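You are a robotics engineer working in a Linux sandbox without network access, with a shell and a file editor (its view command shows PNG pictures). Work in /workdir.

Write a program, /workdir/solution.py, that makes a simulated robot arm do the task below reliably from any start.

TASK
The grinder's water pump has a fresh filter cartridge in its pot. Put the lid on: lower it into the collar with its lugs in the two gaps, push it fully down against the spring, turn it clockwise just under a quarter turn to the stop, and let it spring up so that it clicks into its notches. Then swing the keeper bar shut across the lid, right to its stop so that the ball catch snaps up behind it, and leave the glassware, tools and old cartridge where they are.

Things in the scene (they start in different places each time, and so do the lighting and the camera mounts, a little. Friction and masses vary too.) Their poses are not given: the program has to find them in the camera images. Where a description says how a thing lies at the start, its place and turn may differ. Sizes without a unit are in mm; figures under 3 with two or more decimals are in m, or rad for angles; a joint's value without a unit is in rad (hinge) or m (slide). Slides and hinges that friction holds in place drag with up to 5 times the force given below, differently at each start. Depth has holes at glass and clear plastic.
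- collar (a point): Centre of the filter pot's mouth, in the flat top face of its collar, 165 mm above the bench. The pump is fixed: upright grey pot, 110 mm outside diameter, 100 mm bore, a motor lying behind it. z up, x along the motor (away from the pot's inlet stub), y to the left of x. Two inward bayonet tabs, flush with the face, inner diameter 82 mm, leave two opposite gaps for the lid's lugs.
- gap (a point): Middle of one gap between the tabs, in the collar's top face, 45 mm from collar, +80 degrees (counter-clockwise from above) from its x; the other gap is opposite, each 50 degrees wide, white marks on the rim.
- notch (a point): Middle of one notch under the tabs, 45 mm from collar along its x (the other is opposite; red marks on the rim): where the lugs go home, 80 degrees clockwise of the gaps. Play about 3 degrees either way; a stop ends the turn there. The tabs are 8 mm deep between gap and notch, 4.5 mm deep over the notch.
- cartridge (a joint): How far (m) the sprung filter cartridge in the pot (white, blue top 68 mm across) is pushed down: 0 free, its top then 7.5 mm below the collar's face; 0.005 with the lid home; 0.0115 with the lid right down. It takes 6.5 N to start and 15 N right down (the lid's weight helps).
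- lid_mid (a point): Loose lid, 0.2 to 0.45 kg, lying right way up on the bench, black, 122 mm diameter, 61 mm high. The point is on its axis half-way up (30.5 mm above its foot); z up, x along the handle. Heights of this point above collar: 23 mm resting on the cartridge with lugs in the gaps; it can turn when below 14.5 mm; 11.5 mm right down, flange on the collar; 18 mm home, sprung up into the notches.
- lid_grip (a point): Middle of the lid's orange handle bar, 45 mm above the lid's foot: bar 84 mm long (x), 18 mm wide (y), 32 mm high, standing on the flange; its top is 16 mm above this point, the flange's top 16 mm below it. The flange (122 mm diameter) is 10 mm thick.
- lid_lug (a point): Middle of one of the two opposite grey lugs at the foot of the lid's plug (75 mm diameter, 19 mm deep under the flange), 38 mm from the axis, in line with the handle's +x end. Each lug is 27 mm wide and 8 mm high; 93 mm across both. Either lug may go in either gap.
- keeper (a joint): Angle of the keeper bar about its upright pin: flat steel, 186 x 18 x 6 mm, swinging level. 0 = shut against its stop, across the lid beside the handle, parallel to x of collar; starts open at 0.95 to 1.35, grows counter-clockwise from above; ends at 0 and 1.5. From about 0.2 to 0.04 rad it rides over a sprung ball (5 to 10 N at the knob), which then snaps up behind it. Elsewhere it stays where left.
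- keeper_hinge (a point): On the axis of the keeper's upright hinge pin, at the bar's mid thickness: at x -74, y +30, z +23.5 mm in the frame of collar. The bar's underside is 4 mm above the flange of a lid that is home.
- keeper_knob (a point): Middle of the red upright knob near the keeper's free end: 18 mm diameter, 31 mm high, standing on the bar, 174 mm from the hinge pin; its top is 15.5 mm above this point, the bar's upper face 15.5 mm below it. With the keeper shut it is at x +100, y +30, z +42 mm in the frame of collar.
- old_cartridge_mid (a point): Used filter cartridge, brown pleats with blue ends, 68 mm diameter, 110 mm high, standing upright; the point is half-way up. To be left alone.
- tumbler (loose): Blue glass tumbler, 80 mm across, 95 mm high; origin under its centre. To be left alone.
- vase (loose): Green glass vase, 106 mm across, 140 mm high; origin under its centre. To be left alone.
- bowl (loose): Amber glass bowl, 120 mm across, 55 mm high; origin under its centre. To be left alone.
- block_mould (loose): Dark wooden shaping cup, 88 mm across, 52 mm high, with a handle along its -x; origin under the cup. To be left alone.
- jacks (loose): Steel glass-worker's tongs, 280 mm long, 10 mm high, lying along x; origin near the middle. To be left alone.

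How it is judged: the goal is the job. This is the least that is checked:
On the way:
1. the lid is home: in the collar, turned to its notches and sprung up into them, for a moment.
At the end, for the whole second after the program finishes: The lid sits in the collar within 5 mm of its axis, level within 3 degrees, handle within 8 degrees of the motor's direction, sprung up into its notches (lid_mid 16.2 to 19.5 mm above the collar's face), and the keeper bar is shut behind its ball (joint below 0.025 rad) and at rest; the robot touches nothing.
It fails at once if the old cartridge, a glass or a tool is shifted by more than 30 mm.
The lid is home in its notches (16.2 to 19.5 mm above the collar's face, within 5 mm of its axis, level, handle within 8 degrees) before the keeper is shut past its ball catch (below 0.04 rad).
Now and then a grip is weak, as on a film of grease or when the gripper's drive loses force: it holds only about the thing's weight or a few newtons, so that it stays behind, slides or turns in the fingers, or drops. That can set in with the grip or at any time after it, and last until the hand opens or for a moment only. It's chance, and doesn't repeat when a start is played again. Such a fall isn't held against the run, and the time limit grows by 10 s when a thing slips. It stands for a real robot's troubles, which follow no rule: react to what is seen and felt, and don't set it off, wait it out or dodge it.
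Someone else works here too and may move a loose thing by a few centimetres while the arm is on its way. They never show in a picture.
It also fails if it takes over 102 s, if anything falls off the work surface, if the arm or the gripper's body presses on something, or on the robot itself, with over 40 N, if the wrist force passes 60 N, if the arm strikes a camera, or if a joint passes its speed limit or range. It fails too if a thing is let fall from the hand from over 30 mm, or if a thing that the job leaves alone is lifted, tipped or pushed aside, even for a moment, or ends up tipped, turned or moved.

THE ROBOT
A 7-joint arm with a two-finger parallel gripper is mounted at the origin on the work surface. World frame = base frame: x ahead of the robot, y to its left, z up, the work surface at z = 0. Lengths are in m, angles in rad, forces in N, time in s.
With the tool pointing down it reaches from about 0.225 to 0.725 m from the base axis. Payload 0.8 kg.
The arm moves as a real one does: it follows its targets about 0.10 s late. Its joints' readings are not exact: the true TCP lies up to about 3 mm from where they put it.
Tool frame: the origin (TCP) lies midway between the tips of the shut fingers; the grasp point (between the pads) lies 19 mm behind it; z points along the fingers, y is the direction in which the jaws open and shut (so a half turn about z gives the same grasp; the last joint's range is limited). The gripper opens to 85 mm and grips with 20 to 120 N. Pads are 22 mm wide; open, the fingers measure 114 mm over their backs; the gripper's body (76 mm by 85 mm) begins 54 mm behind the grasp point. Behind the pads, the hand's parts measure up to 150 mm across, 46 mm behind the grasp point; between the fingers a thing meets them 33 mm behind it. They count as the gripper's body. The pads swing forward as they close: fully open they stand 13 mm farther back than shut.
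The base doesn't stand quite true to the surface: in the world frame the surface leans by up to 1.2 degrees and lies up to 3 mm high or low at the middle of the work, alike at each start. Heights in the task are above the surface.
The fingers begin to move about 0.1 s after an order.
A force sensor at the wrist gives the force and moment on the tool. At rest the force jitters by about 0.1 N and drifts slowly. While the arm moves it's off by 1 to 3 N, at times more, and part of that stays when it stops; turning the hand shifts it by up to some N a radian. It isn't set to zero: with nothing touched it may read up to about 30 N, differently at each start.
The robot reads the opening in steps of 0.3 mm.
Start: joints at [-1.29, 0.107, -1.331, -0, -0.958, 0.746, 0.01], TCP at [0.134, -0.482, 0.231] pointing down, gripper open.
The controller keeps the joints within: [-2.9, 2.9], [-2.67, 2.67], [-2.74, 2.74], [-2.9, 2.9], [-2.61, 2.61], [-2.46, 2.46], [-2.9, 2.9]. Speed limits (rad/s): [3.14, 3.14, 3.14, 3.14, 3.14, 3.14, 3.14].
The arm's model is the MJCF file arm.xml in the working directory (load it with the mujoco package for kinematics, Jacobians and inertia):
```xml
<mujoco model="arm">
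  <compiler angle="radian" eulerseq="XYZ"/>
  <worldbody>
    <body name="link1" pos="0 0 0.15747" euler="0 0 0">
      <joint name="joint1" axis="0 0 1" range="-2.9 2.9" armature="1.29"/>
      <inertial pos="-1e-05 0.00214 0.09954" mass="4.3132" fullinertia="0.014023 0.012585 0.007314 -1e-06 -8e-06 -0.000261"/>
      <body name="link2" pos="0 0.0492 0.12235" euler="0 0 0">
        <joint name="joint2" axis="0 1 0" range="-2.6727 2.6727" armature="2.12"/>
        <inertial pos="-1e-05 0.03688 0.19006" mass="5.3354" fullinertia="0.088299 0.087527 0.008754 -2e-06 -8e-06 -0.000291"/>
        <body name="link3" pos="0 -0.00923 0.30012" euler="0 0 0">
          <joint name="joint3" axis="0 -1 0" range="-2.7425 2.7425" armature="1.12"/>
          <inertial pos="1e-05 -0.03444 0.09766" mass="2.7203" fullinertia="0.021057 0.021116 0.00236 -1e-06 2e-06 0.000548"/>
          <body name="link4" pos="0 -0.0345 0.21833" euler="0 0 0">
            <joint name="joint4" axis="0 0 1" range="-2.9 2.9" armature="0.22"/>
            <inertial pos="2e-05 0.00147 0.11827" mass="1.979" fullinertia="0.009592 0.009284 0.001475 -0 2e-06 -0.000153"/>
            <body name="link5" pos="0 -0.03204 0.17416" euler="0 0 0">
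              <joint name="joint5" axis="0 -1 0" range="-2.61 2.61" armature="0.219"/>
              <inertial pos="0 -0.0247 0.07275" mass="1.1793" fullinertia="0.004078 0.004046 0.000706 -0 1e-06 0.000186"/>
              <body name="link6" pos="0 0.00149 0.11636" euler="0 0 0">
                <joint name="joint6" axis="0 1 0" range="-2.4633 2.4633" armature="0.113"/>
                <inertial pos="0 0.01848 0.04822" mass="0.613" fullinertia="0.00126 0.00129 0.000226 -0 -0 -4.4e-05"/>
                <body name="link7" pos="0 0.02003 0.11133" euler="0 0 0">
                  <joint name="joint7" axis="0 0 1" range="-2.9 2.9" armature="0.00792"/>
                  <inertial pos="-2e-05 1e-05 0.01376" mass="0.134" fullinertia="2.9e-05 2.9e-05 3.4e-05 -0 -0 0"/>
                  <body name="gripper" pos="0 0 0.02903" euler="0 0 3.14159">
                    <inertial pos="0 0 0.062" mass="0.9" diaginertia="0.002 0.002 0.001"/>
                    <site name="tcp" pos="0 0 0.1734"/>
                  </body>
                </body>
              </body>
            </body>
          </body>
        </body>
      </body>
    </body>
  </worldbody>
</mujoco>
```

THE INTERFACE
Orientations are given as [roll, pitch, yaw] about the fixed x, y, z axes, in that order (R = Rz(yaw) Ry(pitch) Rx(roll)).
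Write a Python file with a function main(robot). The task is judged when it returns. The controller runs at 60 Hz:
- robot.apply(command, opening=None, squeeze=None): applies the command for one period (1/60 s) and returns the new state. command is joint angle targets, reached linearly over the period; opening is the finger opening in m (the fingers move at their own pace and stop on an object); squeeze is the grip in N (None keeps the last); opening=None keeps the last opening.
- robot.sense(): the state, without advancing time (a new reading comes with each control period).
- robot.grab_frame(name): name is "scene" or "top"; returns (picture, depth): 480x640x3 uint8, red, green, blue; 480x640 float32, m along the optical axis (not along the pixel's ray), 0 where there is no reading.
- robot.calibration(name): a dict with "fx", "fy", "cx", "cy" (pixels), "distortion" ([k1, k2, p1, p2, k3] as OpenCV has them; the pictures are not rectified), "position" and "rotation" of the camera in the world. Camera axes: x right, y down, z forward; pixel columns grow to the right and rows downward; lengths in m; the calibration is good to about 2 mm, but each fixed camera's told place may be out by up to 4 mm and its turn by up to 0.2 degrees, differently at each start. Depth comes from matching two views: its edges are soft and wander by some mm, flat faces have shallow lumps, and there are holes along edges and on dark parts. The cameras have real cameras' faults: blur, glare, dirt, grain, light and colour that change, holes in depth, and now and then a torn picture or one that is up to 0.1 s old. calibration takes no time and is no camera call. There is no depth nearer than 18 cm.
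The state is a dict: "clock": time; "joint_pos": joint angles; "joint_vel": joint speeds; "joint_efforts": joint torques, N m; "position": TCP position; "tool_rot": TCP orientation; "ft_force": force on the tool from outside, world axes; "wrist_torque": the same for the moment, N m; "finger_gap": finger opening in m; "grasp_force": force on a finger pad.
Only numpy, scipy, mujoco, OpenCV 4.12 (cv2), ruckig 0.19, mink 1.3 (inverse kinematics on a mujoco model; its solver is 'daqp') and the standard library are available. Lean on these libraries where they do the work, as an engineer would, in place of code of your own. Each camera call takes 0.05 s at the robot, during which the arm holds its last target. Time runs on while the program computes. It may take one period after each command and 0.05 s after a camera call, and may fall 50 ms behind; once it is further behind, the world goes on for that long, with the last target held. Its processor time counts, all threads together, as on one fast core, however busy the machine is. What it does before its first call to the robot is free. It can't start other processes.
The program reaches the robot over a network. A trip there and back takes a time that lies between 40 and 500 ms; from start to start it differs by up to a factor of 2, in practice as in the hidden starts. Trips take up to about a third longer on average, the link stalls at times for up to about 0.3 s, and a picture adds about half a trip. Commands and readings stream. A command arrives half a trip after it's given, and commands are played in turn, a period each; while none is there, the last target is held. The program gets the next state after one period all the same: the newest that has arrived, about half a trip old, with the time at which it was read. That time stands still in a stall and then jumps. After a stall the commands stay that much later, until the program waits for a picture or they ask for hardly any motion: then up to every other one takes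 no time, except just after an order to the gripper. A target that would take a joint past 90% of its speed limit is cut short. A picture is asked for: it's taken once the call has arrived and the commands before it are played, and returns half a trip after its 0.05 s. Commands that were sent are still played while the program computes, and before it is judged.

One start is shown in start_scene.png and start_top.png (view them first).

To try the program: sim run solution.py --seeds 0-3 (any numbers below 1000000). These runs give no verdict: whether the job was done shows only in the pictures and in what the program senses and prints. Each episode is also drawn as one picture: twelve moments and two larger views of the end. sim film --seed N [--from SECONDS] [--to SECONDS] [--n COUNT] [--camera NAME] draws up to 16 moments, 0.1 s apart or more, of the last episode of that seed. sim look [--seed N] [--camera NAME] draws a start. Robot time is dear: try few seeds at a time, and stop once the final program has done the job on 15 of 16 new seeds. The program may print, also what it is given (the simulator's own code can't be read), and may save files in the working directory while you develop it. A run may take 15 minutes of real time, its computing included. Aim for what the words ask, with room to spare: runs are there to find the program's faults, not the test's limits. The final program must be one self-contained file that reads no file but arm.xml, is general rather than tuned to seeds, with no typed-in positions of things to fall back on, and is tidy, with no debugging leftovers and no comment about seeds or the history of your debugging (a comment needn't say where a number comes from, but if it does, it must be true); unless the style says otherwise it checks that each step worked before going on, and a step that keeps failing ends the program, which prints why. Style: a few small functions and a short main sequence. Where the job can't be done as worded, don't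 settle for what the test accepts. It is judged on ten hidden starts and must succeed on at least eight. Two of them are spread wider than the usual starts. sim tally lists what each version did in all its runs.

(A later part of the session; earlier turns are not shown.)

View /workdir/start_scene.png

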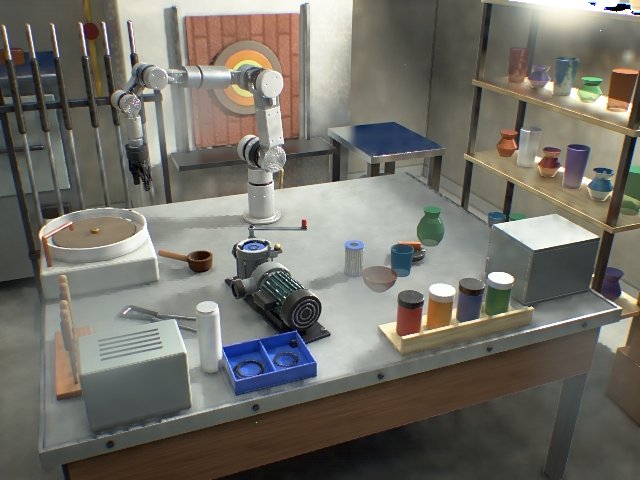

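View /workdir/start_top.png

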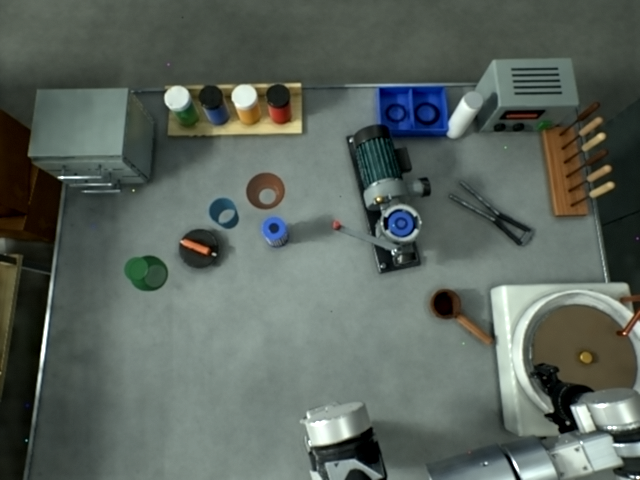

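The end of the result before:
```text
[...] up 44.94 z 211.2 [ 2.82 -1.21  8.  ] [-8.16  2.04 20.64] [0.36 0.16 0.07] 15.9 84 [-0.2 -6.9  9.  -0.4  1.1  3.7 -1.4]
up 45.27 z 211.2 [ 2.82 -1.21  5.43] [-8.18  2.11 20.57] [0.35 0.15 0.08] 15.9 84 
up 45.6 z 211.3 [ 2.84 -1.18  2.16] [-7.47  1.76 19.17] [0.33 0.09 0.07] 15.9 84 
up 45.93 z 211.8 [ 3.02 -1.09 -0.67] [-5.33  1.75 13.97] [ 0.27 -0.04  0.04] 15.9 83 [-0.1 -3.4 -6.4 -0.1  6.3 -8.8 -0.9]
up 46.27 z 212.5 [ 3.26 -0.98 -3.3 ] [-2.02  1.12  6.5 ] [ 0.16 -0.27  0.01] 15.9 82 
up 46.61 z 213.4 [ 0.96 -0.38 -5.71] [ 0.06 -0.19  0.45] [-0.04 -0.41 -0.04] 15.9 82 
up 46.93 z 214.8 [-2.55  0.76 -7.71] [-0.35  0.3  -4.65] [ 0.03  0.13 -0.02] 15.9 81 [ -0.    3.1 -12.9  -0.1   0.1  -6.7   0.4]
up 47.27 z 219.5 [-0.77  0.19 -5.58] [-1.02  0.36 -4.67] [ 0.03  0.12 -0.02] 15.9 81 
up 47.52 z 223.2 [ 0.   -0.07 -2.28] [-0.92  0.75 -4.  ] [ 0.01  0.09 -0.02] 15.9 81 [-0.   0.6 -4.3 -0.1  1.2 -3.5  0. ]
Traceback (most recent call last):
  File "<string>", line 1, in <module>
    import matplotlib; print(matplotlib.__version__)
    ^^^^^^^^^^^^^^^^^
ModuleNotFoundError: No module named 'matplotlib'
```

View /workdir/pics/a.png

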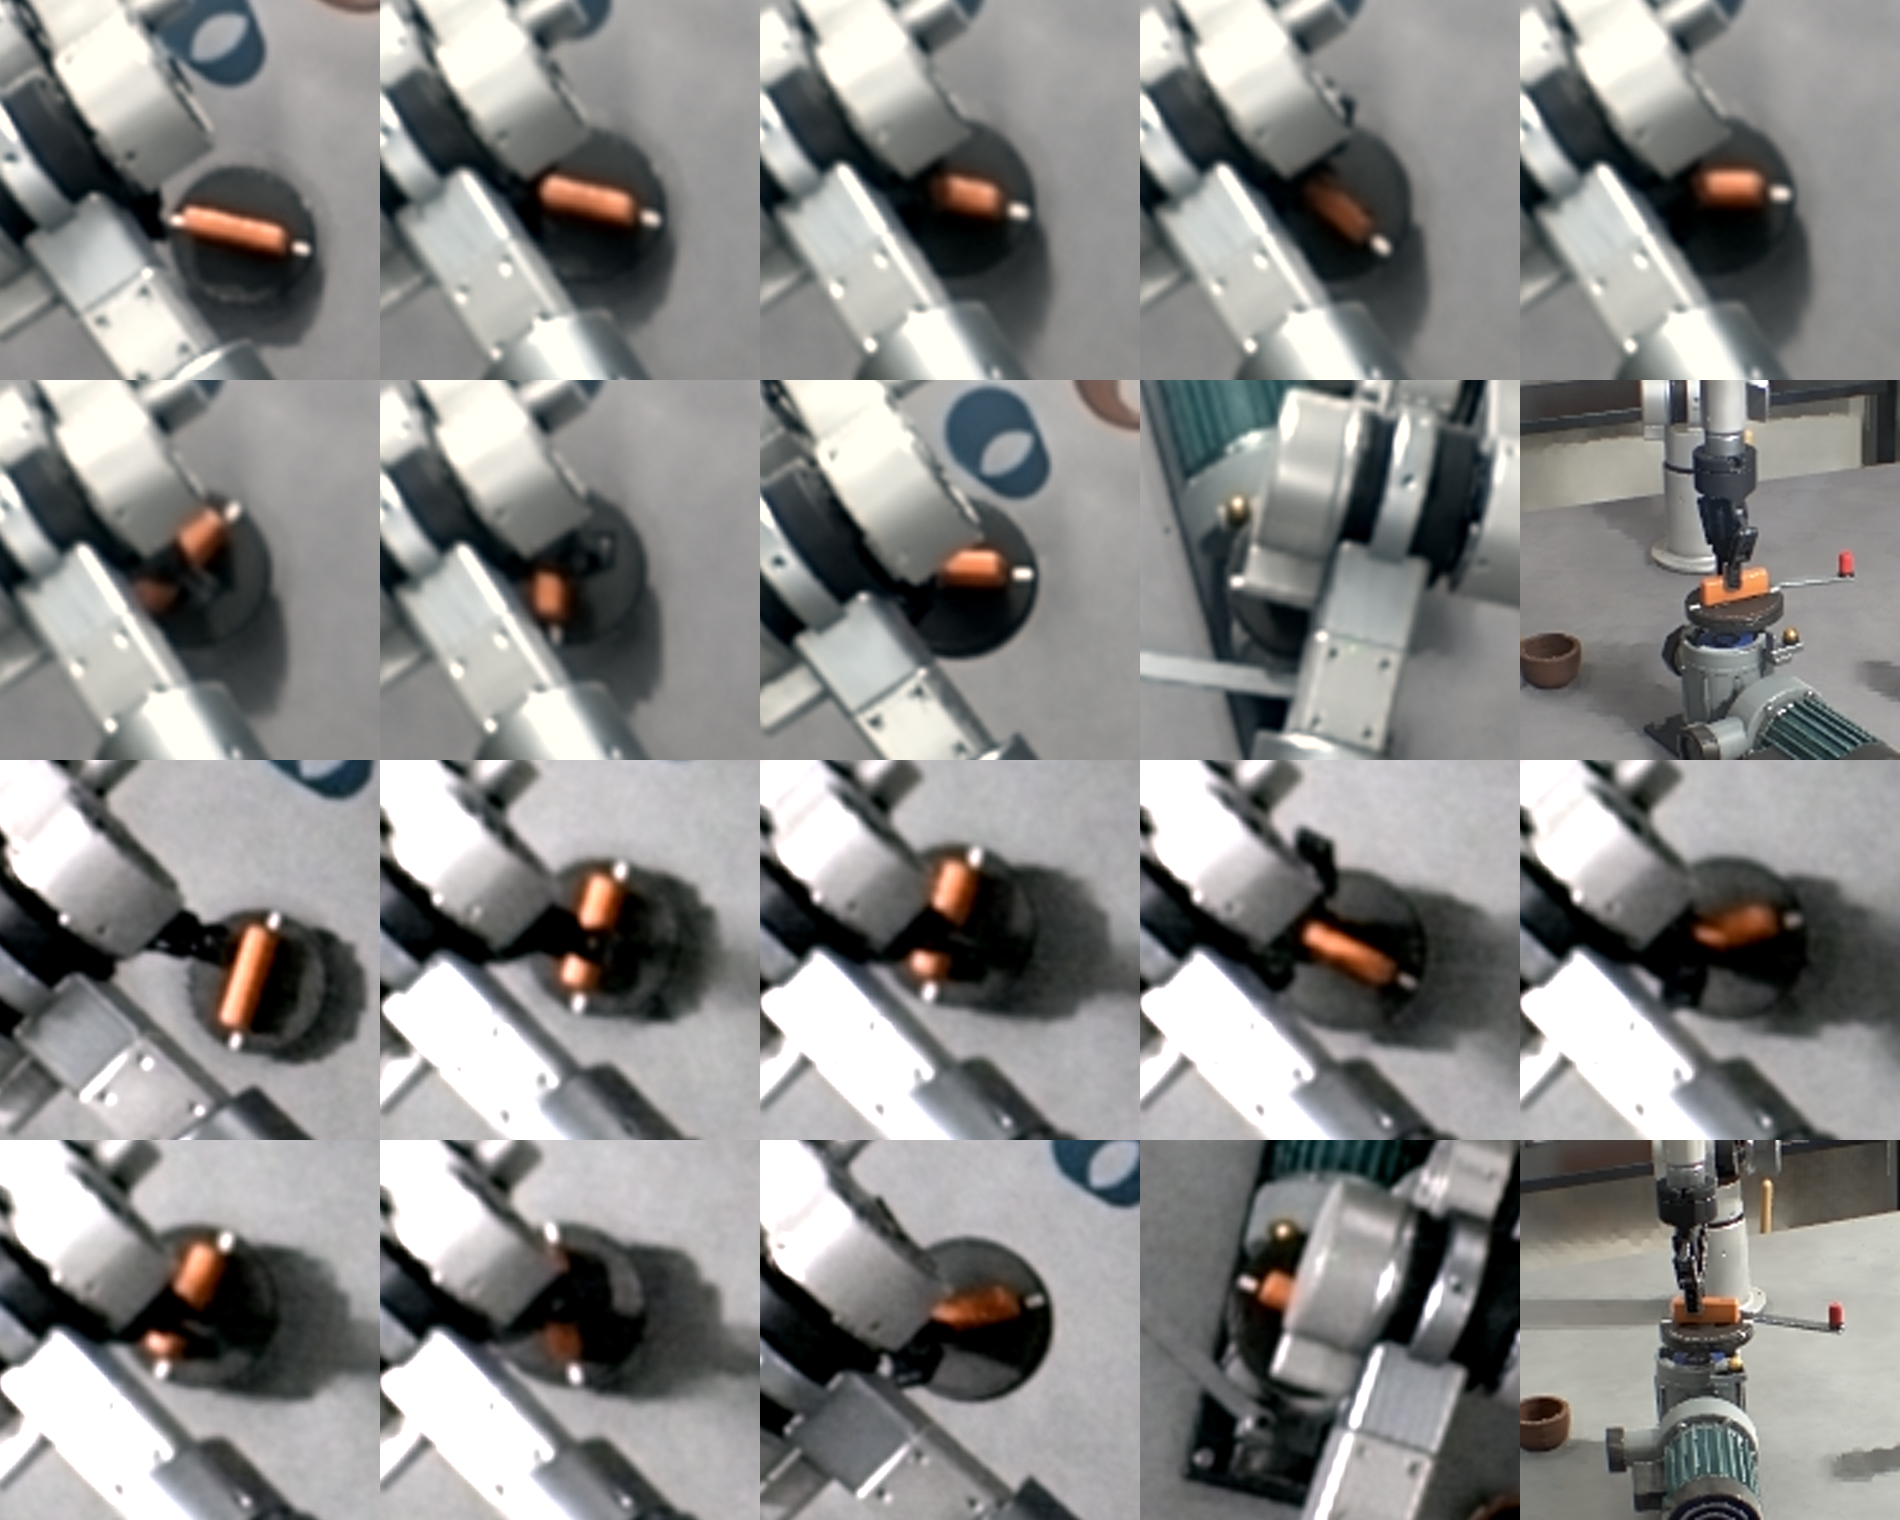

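```bash
cd /workdir; cat > solution.py <<'E'
"""Put the bayonet lid on the pump's filter pot and shut the keeper bar across it.

A pose is [x, y, height above the bench, yaw]; the lid's height is that of its foot.
Things are found with the top camera, and the last millimetres are done by touch.
"""
import cv2
import mink
import mujoco
import numpy as np
import ruckig
from scipy import ndimage
from scipy.optimize import least_squares
from scipy.spatial.transform import Rotation
from scipy.special import expit

DT = 1 / 60
WORK_MIDDLE = np.array([0.5, 0.0])  # where the bench is taken to meet the base plane
UPRIGHT_REACH = 0.71                # farther out, the tool leans outwards
WRIST_TO_TCP = 0.314
TRAVEL_HEIGHT = 0.28

COLLAR_HEIGHT = 0.165
GAP_ANGLE = np.radians(80)
PLUG_DEPTH = 0.019
FLANGE_TOP = 0.029
FLANGE_RADIUS = 0.061
HANDLE_TOP = 0.061
GRIP_HEIGHT = 0.036                 # fingertips above the lid's foot
OPENING = 0.06
HINGE = np.array([-0.074, 0.030])
KEEPER_LENGTH = 0.174
KNOB_RADIUS = 0.009


class Trouble(Exception):
    """A step did not work."""


def require(condition, why):
    if not condition:
        raise Trouble(why)


def unit(angle):
    return np.array([np.cos(angle), np.sin(angle)])


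def bearing(xy):
    return np.arctan2(xy[1], xy[0])


def length(vectors):
    return np.linalg.norm(vectors, axis=-1)


def turned(xy, angle):
    c, s = unit(angle)
    return xy @ np.array([[c, s], [-s, c]])


def wrap(angle, period=2 * np.pi):
    return (angle + period / 2) % period - period / 2


def hinge_of(collar):
    return collar[:2] + turned(HINGE, collar[3])


# ---------------------------------------------------------------- seeing

def fit_plane(xy, z, tolerances):
    """Slopes and offset of a nearly level plane near z = 0, ignoring outliers."""
    terms, plane = np.c_[xy, np.ones(len(z))], np.zeros(3)
    for tolerance in tolerances:
        close = abs(terms @ plane - z) < tolerance
        plane = np.linalg.lstsq(terms[close], z[close], rcond=None)[0]
    return plane


class View:
    """The median of three top pictures, white-balanced on the bench, with each pixel's height."""

    def __init__(self, robot):
        cal = robot.calibration("top")
        pictures, depths = zip(*(robot.grab_frame("top") for _ in range(3)))
        depth = np.ma.median(np.ma.masked_equal(depths, 0), axis=0).filled(np.nan)
        lens = np.array([[cal["fx"], 0, cal["cx"]], [0, cal["fy"], cal["cy"]], [0, 0, 1]])
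        pixels = np.dstack(np.indices(depth.shape, float)[::-1]).reshape(-1, 1, 2)
        flat = cv2.undistortPoints(pixels, lens, np.asarray(cal["distortion"]))
        rays = np.dstack([flat.reshape(*depth.shape, 2), np.ones(depth.shape)])
        self.rays = rays @ Rotation.from_euler("xyz", cal["rotation"]).as_matrix().T
        self.eye = np.array(cal["position"])
        points = self.eye + self.rays * depth[..., None]
        self.xy, z = points[..., :2], points[..., 2]
        self.in_reach = (length(self.xy) < 0.8) & (self.xy[..., 0] > 0.1)
        bench = fit_plane(self.xy[self.in_reach][::7] - WORK_MIDDLE, z[self.in_reach][::7],
                          (0.025, 0.008, 0.005))
        self.slope = bench[:2]
        self.height = z - (self.xy - WORK_MIDDLE) @ self.slope - bench[2]
        rgb = np.median(pictures, axis=0)
        self.rgb = rgb * 128 / np.median(rgb[(abs(self.height) < 0.005) & (rgb.max(2) < 245)], axis=0)

    def at_height(self, mask, height):
        """Where the rays of the masked pixels cross a height above the bench."""
        normal, rays = np.append(-self.slope, 1), self.rays[mask]
        along = (np.append(WORK_MIDDLE, height) - self.eye) @ normal / (rays @ normal)
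        return self.eye[:2] + rays[..., :2] * along[..., None]

    def around(self, xy, height, radius):
        return length(self.at_height(..., height) - xy) < radius


def blobs(mask, least):
    """Connected parts of a mask with at least this many pixels, largest first."""
    labels = ndimage.label(mask)[0]
    sizes = np.bincount(labels.ravel())
    return [labels == i for i in np.argsort(-sizes) if i and sizes[i] >= least]


def disc(radius):
    return lambda x, y: radius - np.hypot(x, y)


def bar(half_length, half_width, pair_at=0.0):
    return lambda x, y: np.minimum(half_length - abs(abs(x) - pair_at), half_width - abs(y))


def tabbed_rim(x, y):
    radius = np.hypot(x, y)
    past_gap = abs(wrap(np.arctan2(y, x) - GAP_ANGLE, np.pi)) - np.radians(25)
    return np.maximum(radius - 0.050, np.minimum(radius - 0.041, radius * past_gap))


# Flat layers, lowest first: (height, function giving the distance inside the outline).
COLLAR_LAYERS = [(-0.0075, disc(0.034)), (-0.0075, disc(0.017)), (-0.0075, disc(0.011)),
                 (-0.007, tabbed_rim), (0.0, tabbed_rim)]
LID_LAYERS = [(PLUG_DEPTH, disc(FLANGE_RADIUS)), (FLANGE_TOP, disc(FLANGE_RADIUS)),
              (FLANGE_TOP, bar(0.006, 0.003, pair_at=0.053)),
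              (0.040, bar(0.042, 0.009)), (0.058, bar(0.042, 0.009))]


def fit_layers(view, layers, guess, mask):
    """Refine x, y and yaw so that the layers, in whatever colours suit best, match the picture."""
    spots = [view.at_height(mask, guess[2] + height) for height, _ in layers]
    seen = view.rgb[mask]

    def misfit(place):
        cover = np.ones((len(seen), 1))
        for xy, (_, outline) in zip(spots, layers):
            alpha = expit(outline(*turned(xy - place[:2], -place[2]).T) / 0.0011)[:, None]
            cover = np.hstack([cover * (1 - alpha), alpha])
        return (cover @ np.linalg.lstsq(cover, seen, rcond=None)[0] - seen).ravel()

    fit = least_squares(misfit, np.delete(guess, 2), x_scale=[0.001, 0.001, 0.02],
                        loss="soft_l1", f_scale=15, max_nfev=30)
    return np.insert(fit.x, 2, guess[2])


def find_collar(view):
    """The blue cartridge top gives the rough place and the motor's ridge the rough yaw."""
    red, green, blue = np.moveaxis(view.rgb, -1, 0)
    top = COLLAR_HEIGHT - 0.0075
    tops = blobs((blue > 1.2 * np.maximum(red, green) + 5) & (abs(view.height - top) < 0.018)
                 & view.in_reach, 150)
    require(tops, "the fresh cartridge is not to be seen")
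    centre = view.at_height(tops[0], top).mean(0)
    ridges = blobs((abs(length(view.xy - centre) - 0.2) < 0.06) & (abs(view.height - 0.14) < 0.017), 100)
    require(ridges, "the pump's motor is not to be seen")
    guess = [*centre, COLLAR_HEIGHT, bearing(view.xy[ridges[0]].mean(0) - centre)]
    for _ in range(2):
        guess = fit_layers(view, COLLAR_LAYERS, guess, view.around(guess[:2], COLLAR_HEIGHT, 0.052))
    return guess


def find_flange(view, near, foot):
    """Best place near a point for a lid with its foot at this height, and a score up to 1."""
    mask = view.around(near, foot + FLANGE_TOP, 0.12)
    above = view.height[mask] - foot - FLANGE_TOP
    votes = np.select([above < -0.014, above < 0.012, above < 0.04], [-1.0, 1.0, 0.4], 0.0)
    edges = np.linspace(-0.121, 0.121, 122)
    grid = np.histogram2d(*(view.at_height(mask, foot + FLANGE_TOP) - near).T, edges, weights=votes)[0]
    scores = cv2.filter2D(grid, -1, cv2.getStructuringElement(cv2.MORPH_ELLIPSE, (61, 61)).astype(float),
                          borderType=cv2.BORDER_CONSTANT)
    cell = np.array(np.unravel_index(scores.argmax(), scores.shape))
    return near + edges[cell] + 0.001, scores.max() / (mask.sum() * (FLANGE_RADIUS / 0.12) ** 2)


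def find_lid(view, likely_foot=0.0):
    """Pose and tilt of the lid: an orange bar on a disc, which the arm may partly hide."""
    red, _, blue = np.moveaxis(view.rgb, -1, 0)
    orange = (red > 1.2 * blue + 12) & view.in_reach & (view.height > 0.02) & (view.height < 0.35)
    best = 0.3
    guess = None
    for blob in blobs(orange, 25)[:8]:
        foot = max(np.percentile(view.height[blob], 70) - 0.055, 0.0)
        near = np.median(view.xy[blob], axis=0)
        centre, score = find_flange(view, near, foot)
        if score > best and length(centre - near) < 0.045 and blob.sum() < 900:
            best, guess = score, (centre, foot)
    require(guess, "no upright lid is to be seen")
    centre, foot = guess
    clear = ~ndimage.binary_dilation(view.height > foot + HANDLE_TOP + 0.02, iterations=4)
    flange = (view.around(centre, foot + FLANGE_TOP, 0.052) & clear & np.isfinite(view.height)
              & ~ndimage.binary_dilation(orange, iterations=3))
    plane = fit_plane(view.xy[flange] - centre, view.height[flange] - foot - FLANGE_TOP, (0.02, 0.008, 0.005))
    foot = likely_foot if abs(foot + plane[2] - likely_foot) < 0.008 else foot + plane[2]
    handle = view.at_height(orange & view.around(centre, foot + 0.055, 0.05), foot + 0.055) - centre
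    yaw = bearing(np.linalg.eigh(handle.T @ handle)[1][:, 1])
    lid = [*centre, foot, yaw]
    for _ in range(2):
        lid = fit_layers(view, LID_LAYERS, lid, view.around(lid[:2], foot + FLANGE_TOP, 0.07) & clear)
    return lid, length(plane[:2])


def find_keeper(view, collar):
    """The keeper's angle: the reddest place along the arc of its knob."""
    hinge, height = hinge_of(collar), COLLAR_HEIGHT + 0.05
    mask = view.around(hinge, height, KEEPER_LENGTH + 0.025) & ~view.around(hinge, height, KEEPER_LENGTH - 0.025)
    xy = turned(view.at_height(mask, height) - hinge, -collar[3])
    red, green, blue = view.rgb[mask].T
    redness = (red - green - np.maximum(green - blue, 0)).clip(0) / (red + green + 40)
    angles = np.arange(-0.1, 1.55, 0.004)
    scores = [np.average(redness, weights=np.exp(-(length(xy - KEEPER_LENGTH * unit(a)) / KNOB_RADIUS) ** 2))
              for a in angles]
    require(max(scores) > 0.05, "the keeper's knob is not to be seen")
    return angles[np.argmax(scores)]


# ---------------------------------------------------------------- moving

def progress(seconds):
    """Jerk-limited fractions from 0 to 1, one a period, for a path that takes this long at full speed."""
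    rate = 1 / max(seconds, DT)
    job, course = ruckig.InputParameter(1), ruckig.Trajectory(1)
    job.target_position = [1.0]
    job.max_velocity, job.max_acceleration, job.max_jerk = [rate], [3 * rate], [24 * rate]
    ruckig.Ruckig(1).calculate(job, course)
    return [course.at_time(min(t, course.duration))[0][0] for t in np.arange(DT, course.duration + DT, DT)]


class Arm:
    """Moves the tool square to the bench and keeps track of what it feels."""

    def __init__(self, robot, slope):
        self.robot, self.slope, self.state = robot, slope, robot.sense()
        self.joints = mink.Configuration(mujoco.MjModel.from_xml_path("arm.xml"), np.array(self.state["joint_pos"]))
        self.reach = mink.FrameTask("tcp", "site", position_cost=1.0, orientation_cost=0.5)
        self.posture = mink.PostureTask(self.joints.model, cost=0.003, gain=0.01)
        self.posture.set_target(self.joints.q)
        self.target = self.pose
        self.camera_bearing = bearing(robot.calibration("top")["position"])
        self.camera_error = np.zeros(2)  # where the camera sees the tool, less where the joints put it
        self.wrench = self.zero = np.r_[self.state["ft_force"], self.state["wrist_torque"]]
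        self.stale = 0                   # periods without a new reading

    @property
    def pose(self):
        x, y, z = self.state["position"]
        return np.array([x, y, z - self.slope @ ([x, y] - WORK_MIDDLE), self.state["tool_rot"][2]])

    @property
    def felt(self):
        """Force and moment since the last tare."""
        return self.wrench - self.zero

    @property
    def gap(self):
        return self.state["finger_gap"]

    def step(self, target, **grip):
        self.target = np.array(target, float)
        xy, height, yaw = self.target[:2], *self.target[2:]
        lean = self.slope + unit(bearing(xy)) * max(length(xy) - UPRIGHT_REACH, 0) / WRIST_TO_TCP
        rotation = Rotation.from_rotvec([lean[1], -lean[0], 0]) * Rotation.from_euler("xyz", [np.pi, 0, yaw])
        self.reach.set_target(mink.SE3.from_rotation_and_translation(
            mink.SO3.from_matrix(rotation.as_matrix()), np.append(xy, height + self.slope @ (xy - WORK_MIDDLE))))
        for _ in range(2):
            self.joints.integrate_inplace(mink.solve_ik(self.joints, [self.reach, self.posture], DT, "daqp"), DT)
        state = self.robot.apply(self.joints.q, **grip)
        self.stale = self.stale + 1 if state["clock"] == self.state["clock"] else 0
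        self.wrench = 0.7 * self.wrench + 0.3 * np.r_[state["ft_force"], state["wrist_torque"]]
        self.state = state

    def feel_step(self, target):
        """A step in or near contact: go no farther while the link is stalled."""
        self.step(target)
        while self.stale > 4:
            self.step(target)

    def settle(self, seconds=0.5, **grip):
        """Hold the target until the readings have caught up and the arm stands still."""
        self.step(self.target, **grip)
        for tick in range(round((seconds + 1) / DT)):
            self.step(self.target)
            if tick * DT > seconds and not self.stale and np.abs(self.state["joint_vel"]).max() < 0.015:
                break

    def tare(self):
        self.settle()
        self.zero = self.wrench

    def follow(self, path, seconds, until=None):
        """Run along path(0..1); return True if `until` cut the move short."""
        for fraction in progress(seconds):
            (self.feel_step if until else self.step)(path(fraction))
            if until and until():
                return True
        return False

    def move(self, goal, speed=0.3, spin=1.8, until=None):
        start, way = self.target, goal - self.target
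        return self.follow(lambda s: start + s * way, max(length(way[:3]) / speed, abs(way[3]) / spin), until)

    def to_height(self, height, speed=0.25, until=None):
        return self.move([*self.target[:2], height, self.target[3]], speed, until=until)

    def travel(self, xy, yaw, tuck=0.0):
        """Rise and swing round the base to above a point, `tuck` nearer to the base half-way."""
        self.to_height(TRAVEL_HEIGHT)
        start = np.array([length(self.target[:2]), bearing(self.target), self.target[3]])
        way = [length(xy), bearing(xy), yaw] - start

        def path(s):
            radius, angle, turn = start + s * way
            return [*(radius - 4 * tuck * s * (1 - s)) * unit(angle), TRAVEL_HEIGHT, turn]

        self.follow(path, max(abs(way) / [0.3, 0.9, 1.8]))

    def look(self):
        self.settle(0.2)
        view = View(self.robot)
        self.step(self.target)
        return view

    def look_from_aside(self, xy):
        """Swing out of the camera's line of sight to a point, and look."""
        offset = bearing(xy) - self.camera_bearing
        offset = offset + 0.4 if offset > 0.25 else min(offset - 0.25, -0.6)
        self.travel(0.5 * unit(self.camera_bearing + offset), 0.0)
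        return self.look()


# ---------------------------------------------------------------- the job

def check_grip(arm):
    require(0.012 < arm.gap < 0.022, f"the handle is not held (fingers {arm.gap * 1000:.0f} mm apart)")


def in_collar(lid, collar):
    return length(lid[:2] - collar[:2]) < 0.006 and -0.025 < lid[2] - collar[2] < -0.003


def grip_lid(arm, lid):
    """Grip the handle, with a last look from just above it in case it was moved; return the lid's pose."""
    def above(height):
        handy = bearing(lid) - 0.9
        return np.array([*lid[:2] - arm.camera_error, lid[2] + height, handy + wrap(lid[3] - handy, np.pi)])

    arm.step(arm.target, opening=OPENING)
    arm.travel(above(0)[:2], above(0)[3])
    for _ in range(3):
        arm.move(above(0.095))
        before, (lid, _) = lid, find_lid(arm.look(), lid[2])
        if length(lid[:2] - before[:2]) < 0.004:
            break
    arm.move(above(0.075))
    arm.tare()
    bumped = arm.move(above(GRIP_HEIGHT), 0.03, until=lambda: arm.felt[2] > 7)
    require(not bumped, "the fingers met something on the way down to the handle")
    arm.settle(1.0, opening=0.0, squeeze=100)
    check_grip(arm)
    return lid


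def measure_grip(arm):
    """Show the lid to the camera at two yaws half a turn apart.

    The mean of the two offsets is the camera's error; the rest, returned, is the lid's offset in the hand.
    """
    side = arm.camera_bearing + 0.62
    offsets = []
    for yaw in (side - 2.0, side - 2.0 + np.pi):
        arm.travel(0.52 * unit(side), yaw)
        check_grip(arm)
        foot = TRAVEL_HEIGHT - GRIP_HEIGHT
        lid, tilt = find_lid(arm.look(), foot)
        require(lid[2] == foot and tilt < 0.15, "the lid has slid in the fingers")
        offsets.append(lid[:2] - arm.pose[:2])
    error, offset = np.mean(offsets, axis=0), turned((offsets[1] - offsets[0]) / 2, -yaw)
    require(length(error) < 0.015, "the lid has shifted between two looks")
    arm.camera_error = error
    require(length(offset) < 0.013, "the handle is held too far from its middle")
    return offset


def slide_into_gaps(arm):
    """The lid stands on the collar: slide it round a spiral, pressing lightly, until it sinks in."""
    start, angle = arm.pose, 0.0
    height = start[2] - 0.001
    for _ in range(round(14 / DT)):
        radius = 0.0005 * angle
        if arm.felt[2] > 3.5:
            angle += 0.012 * DT / max(radius, 0.002)
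        height -= 0.0005 * (8 - arm.felt[2]) * DT
        arm.feel_step([*start[:2] + radius * unit(angle), height, start[3]])
        if arm.pose[2] < start[2] - 0.005:
            return
        if radius > 0.01 or length(arm.felt[:2]) > 30:
            break
    raise Trouble("the lugs did not find the gaps")


def insert_lid(arm, collar, offset):
    """Carry the lid to the collar and lower it onto the cartridge with its lugs in the gaps."""
    yaw, on_rim = collar[3] + GAP_ANGLE, COLLAR_HEIGHT + GRIP_HEIGHT
    arm.travel(collar[:2] - arm.camera_error - turned(offset, yaw), yaw, tuck=0.13)
    check_grip(arm)
    arm.to_height(on_rim + 0.012, 0.12)
    arm.tare()
    check_grip(arm)
    arm.to_height(on_rim - 0.014, 0.01, until=lambda: arm.felt[2] > 8)
    arm.settle()
    check_grip(arm)
    require(arm.pose[2] < on_rim + 0.006, "the lid met something above the collar")
    if arm.pose[2] > on_rim - 0.006:
        slide_into_gaps(arm)


def press(arm, yaw):
    """One period of pushing the lid right down at this yaw, giving way to side forces."""
    side = arm.felt[:2]
    excess = np.append(side - side.clip(-2, 2), arm.felt[2] - 21)
    arm.feel_step([*arm.target[:3] + 0.0005 * excess * DT, yaw])


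def turn_to_stop(arm, collar):
    """Turn the pressed lid clockwise: briskly at first, then slowly until the stop is felt."""
    start, way = arm.target[3], min(wrap(collar[3] + 0.05 - arm.target[3] + 0.7, np.pi) - 0.7, 0.0)
    for fraction in progress(-way / 0.5):
        press(arm, start + fraction * way)
        require(arm.felt[5] < 2.5, "the lid jammed while turning")
        check_grip(arm)
    limit = max(arm.felt[5], 0.3) + 0.7
    while arm.felt[5] < limit and wrap(arm.target[3] - collar[3], np.pi) > -0.25:
        press(arm, arm.target[3] - 0.12 * DT)
    arm.settle()
    check_grip(arm)
    require(arm.felt[5] > limit - 0.3 and wrap(arm.pose[3] - collar[3], np.pi) < 0, "the turn did not end at the stop")


def lock_lid(arm, collar):
    """Push the lid right down, turn it to the stop and let it rise into its notches."""
    right_down = COLLAR_HEIGHT - PLUG_DEPTH + GRIP_HEIGHT
    arm.move([*arm.pose[:2], *arm.target[2:]], 0.03)
    arm.to_height(right_down - 0.02, 0.01, until=lambda: arm.felt[2] > 19)
    for _ in range(round(0.7 / DT)):
        press(arm, arm.target[3])
    require(arm.pose[2] < right_down + 0.008, "the lid did not go right down")
    turn_to_stop(arm, collar)
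    bottom = arm.pose[2]
    notch = arm.target[3] + wrap(collar[3] - arm.target[3], np.pi)
    arm.move([*arm.target[:3], notch - 0.025], spin=0.3)
    arm.move([*arm.pose[:2], bottom + 0.012, arm.target[3]], 0.008, until=lambda: arm.felt[2] < 1)
    arm.settle()
    rise = arm.pose[2] - bottom
    require(0.005 < rise < 0.010, f"the lid rose {rise * 1000:.1f} mm, so it is not in its notches")


def let_go(arm):
    arm.move(np.append(arm.pose[:3], arm.target[3] + wrap(arm.pose[3] - arm.target[3])), 0.03, 0.5)
    arm.settle(0.8, opening=OPENING)


def put_back(arm, spot):
    """Set a badly held lid down on the bench."""
    arm.travel(spot[:2] - arm.camera_error, bearing(spot))
    arm.to_height(GRIP_HEIGHT + 0.035)
    arm.tare()
    if arm.gap > 0.005:
        arm.to_height(GRIP_HEIGHT - 0.005, 0.02, until=lambda: arm.felt[2] > 6)
        arm.settle()


def fit_lid(arm, collar, lid, spot):
    """One try at getting the lid from where it lies to home; `spot` is a clear place on the bench."""
    try:
        lid = grip_lid(arm, lid)
        if lid[2] == 0:
            spot[:] = lid[:2]
        if not in_collar(lid, collar):
            try:
                insert_lid(arm, collar, measure_grip(arm))
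            except Trouble:
                if arm.gap > 0.005:
                    put_back(arm, spot)
                raise
        lock_lid(arm, collar)
    finally:
        let_go(arm)


def check_lid_home(view, collar):
    lid, _ = find_lid(view, COLLAR_HEIGHT - 0.0125)
    require(in_collar(lid, collar) and abs(wrap(lid[3] - collar[3], np.pi)) < np.radians(6),
            "the lid is not seen to be home")


def shut_keeper(arm, collar, angle):
    """Straddle the knob with open fingers and push it along its arc, over the ball, to the stop."""
    opening, height = 0.04, COLLAR_HEIGHT + 0.036
    hinge = hinge_of(collar) - arm.camera_error
    slack = (opening / 2 - KNOB_RADIUS) / KEEPER_LENGTH

    def at(a):
        return np.array([*hinge + KEEPER_LENGTH * unit(collar[3] + a), height, collar[3] + a])

    def sweep(start, end, speed):
        return arm.follow(lambda s: at(start + s * (end - start)), abs(end - start) * KEEPER_LENGTH / speed,
                          until=lambda: length(arm.felt[:2]) > 22)

    arm.step(arm.target, opening=opening)
    arm.travel(at(angle)[:2], at(angle)[3])
    arm.to_height(height + 0.03)
    arm.tare()
    require(not arm.to_height(height, 0.03, until=lambda: arm.felt[2] > 6), "the fingers came down on the knob")
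    before_ball = min(angle, 0.25 - slack)
    if not sweep(angle, before_ball, 0.08):
        sweep(before_ball, -0.12 - slack, 0.015)
    arm.settle()
    arm.move(at(wrap(bearing(arm.pose[:2] - hinge) - collar[3]) + slack), 0.05)


def main(robot):
    try:
        view = View(robot)
        arm, collar = Arm(robot, view.slope), find_collar(view)
        spot = find_lid(view)[0][:2]
        for tries_left in reversed(range(5)):
            try:
                fit_lid(arm, collar, find_lid(view)[0], spot)
                view = arm.look_from_aside(collar)
                check_lid_home(view, collar)
                break
            except Trouble as why:
                require(tries_left, why)
                print("Trying the lid again:", why)
                view = arm.look_from_aside(collar)
        for tries_left in reversed(range(3)):
            try:
                shut_keeper(arm, collar, find_keeper(view, collar))
                require(find_keeper(arm.look_from_aside(collar), collar) < 0.03, "the keeper is not shut")
                break
            except Trouble as why:
                require(tries_left, why)
                print("Trying the keeper again:", why)
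                view = arm.look_from_aside(collar)
        print("The lid is home and the keeper is shut.")
    except Trouble as why:
        print("Stopped:", why)
E
cat > t2.py <<'E'
from solution import *
import pickle,time
np.set_printoptions(precision=1,suppress=True,linewidth=200)
class F:
    def __init__(s,d,k=0): s.d=d;s.k=k
    def calibration(s,n): return s.d['cal_'+n]
    def grab_frame(s,n): s.k+=1; return s.d[n][(s.k-1)%len(s.d[n])]
U=[1e3,1e3,1e3,57.3]
if __name__=='__main__':
  for i in range(10):
    v=View(F(pickle.load(open(f'data/s{i}.pkl','rb'))));c=find_collar(v);t=time.process_time();l,tilt=find_lid(v)
    print(i,c*U,l*U,round(tilt,3),round(find_keeper(v,c),3),round(time.process_time()-t,2))
  for f in('e618','e501'):
    for d in pickle.load(open(f'data/{f}.pkl','rb'))['shots']:
        v=View(F(d));p=d['pose'].copy();p[:2]=d['s']['position'][:2]
        try: l,tilt=find_lid(v,p[2]-.042 if d['s']['finger_gap']<.03 else 0);e=l-p;e[3]=wrap(e[3],np.pi);print(f,e*U,round(p[3],2),round(tilt,3))
        except Trouble as w: print(w)
E
OMP_NUM_THREADS=1 python t2.py
```

```text
0 [ 557.3 -177.5  165.   -17.1] [453.6 389.    0.  152.9] 0.035 1.184 0.33
1 [ 617.5 -143.8  165.    15.7] [519.3 344.    0.   77. ] 0.007 1.188 0.28
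2 [ 500.5 -168.5  165.   -14.2] [454.2 445.7   0.  162.3] 0.028 1.08 0.33
3 [587.  -95.  165.    2.7] [ 349.7  393.5    0.  -162.5] 0.013 1.252 0.37
4 [ 493.  -152.5  165.   -15.4] [391.6 352.2   0.   57.4] 0.025 1.32 0.36
5 [530.9 -18.  165.  -12.2] [496.4 423.5   0.  144.2] 0.017 1.088 0.36
6 [ 532.3 -287.5  165.    -4.1] [ 453.5  428.5    0.  -172.6] 0.056 1.232 0.36
7 [554.3  -2.3 165.   -9.6] [ 351.8  308.3    0.  -174. ] 0.028 1.284 0.33
8 [538.2 -13.2 165.    9.7] [380.2 416.5   0.   75.7] 0.04 1.0 0.31
9 [ 572.5 -174.9  165.     9.5] [447.3 398.3   0.  164.8] 0.016 0.976 0.36
e618 [  -1.    -0.9 -200.    -0.1] -1.8 0.015
e618 [  0.9   0.  -85.   -1.2] -1.8 0.029
e618 [-12.6   0.2 -42.   10.3] -1.8 0.022
e618 [-12.6   4.2 -42.    7. ] -2.28 0.066
e618 [-12.2  -0.9 -42.   13.2] -1.58 0.056
e618 [-20.1  -7.  -42.    7.6] -0.71 0.117
no upright lid is to be seen
e618 [ -5.   -1.4 -42.    3.3] -1.58 0.106
no upright lid is to be seen
e501 [  -3.4  -12.1 -200.   -11.5] -0.31 0.006
e501 [ 13.4 -26.8 -85.   19.7] -0.31 0.077
no upright lid is to be seen
e501 [ -7.9 -34.6 -42.  -13.2] -2.02 0.022
e501 [  2.4 -33.7 -42.    2. ] -1.32 0.029
e501 [ 17.4  -3.9 -42.   -0.4] -0.45 0.033
e501 [ 12.4 -20.3 -42.  -27.9] 0.18 0.045
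e501 [  5.9 -16.7 -42.    3.3] -1.32 0.031
no upright lid is to be seen
```

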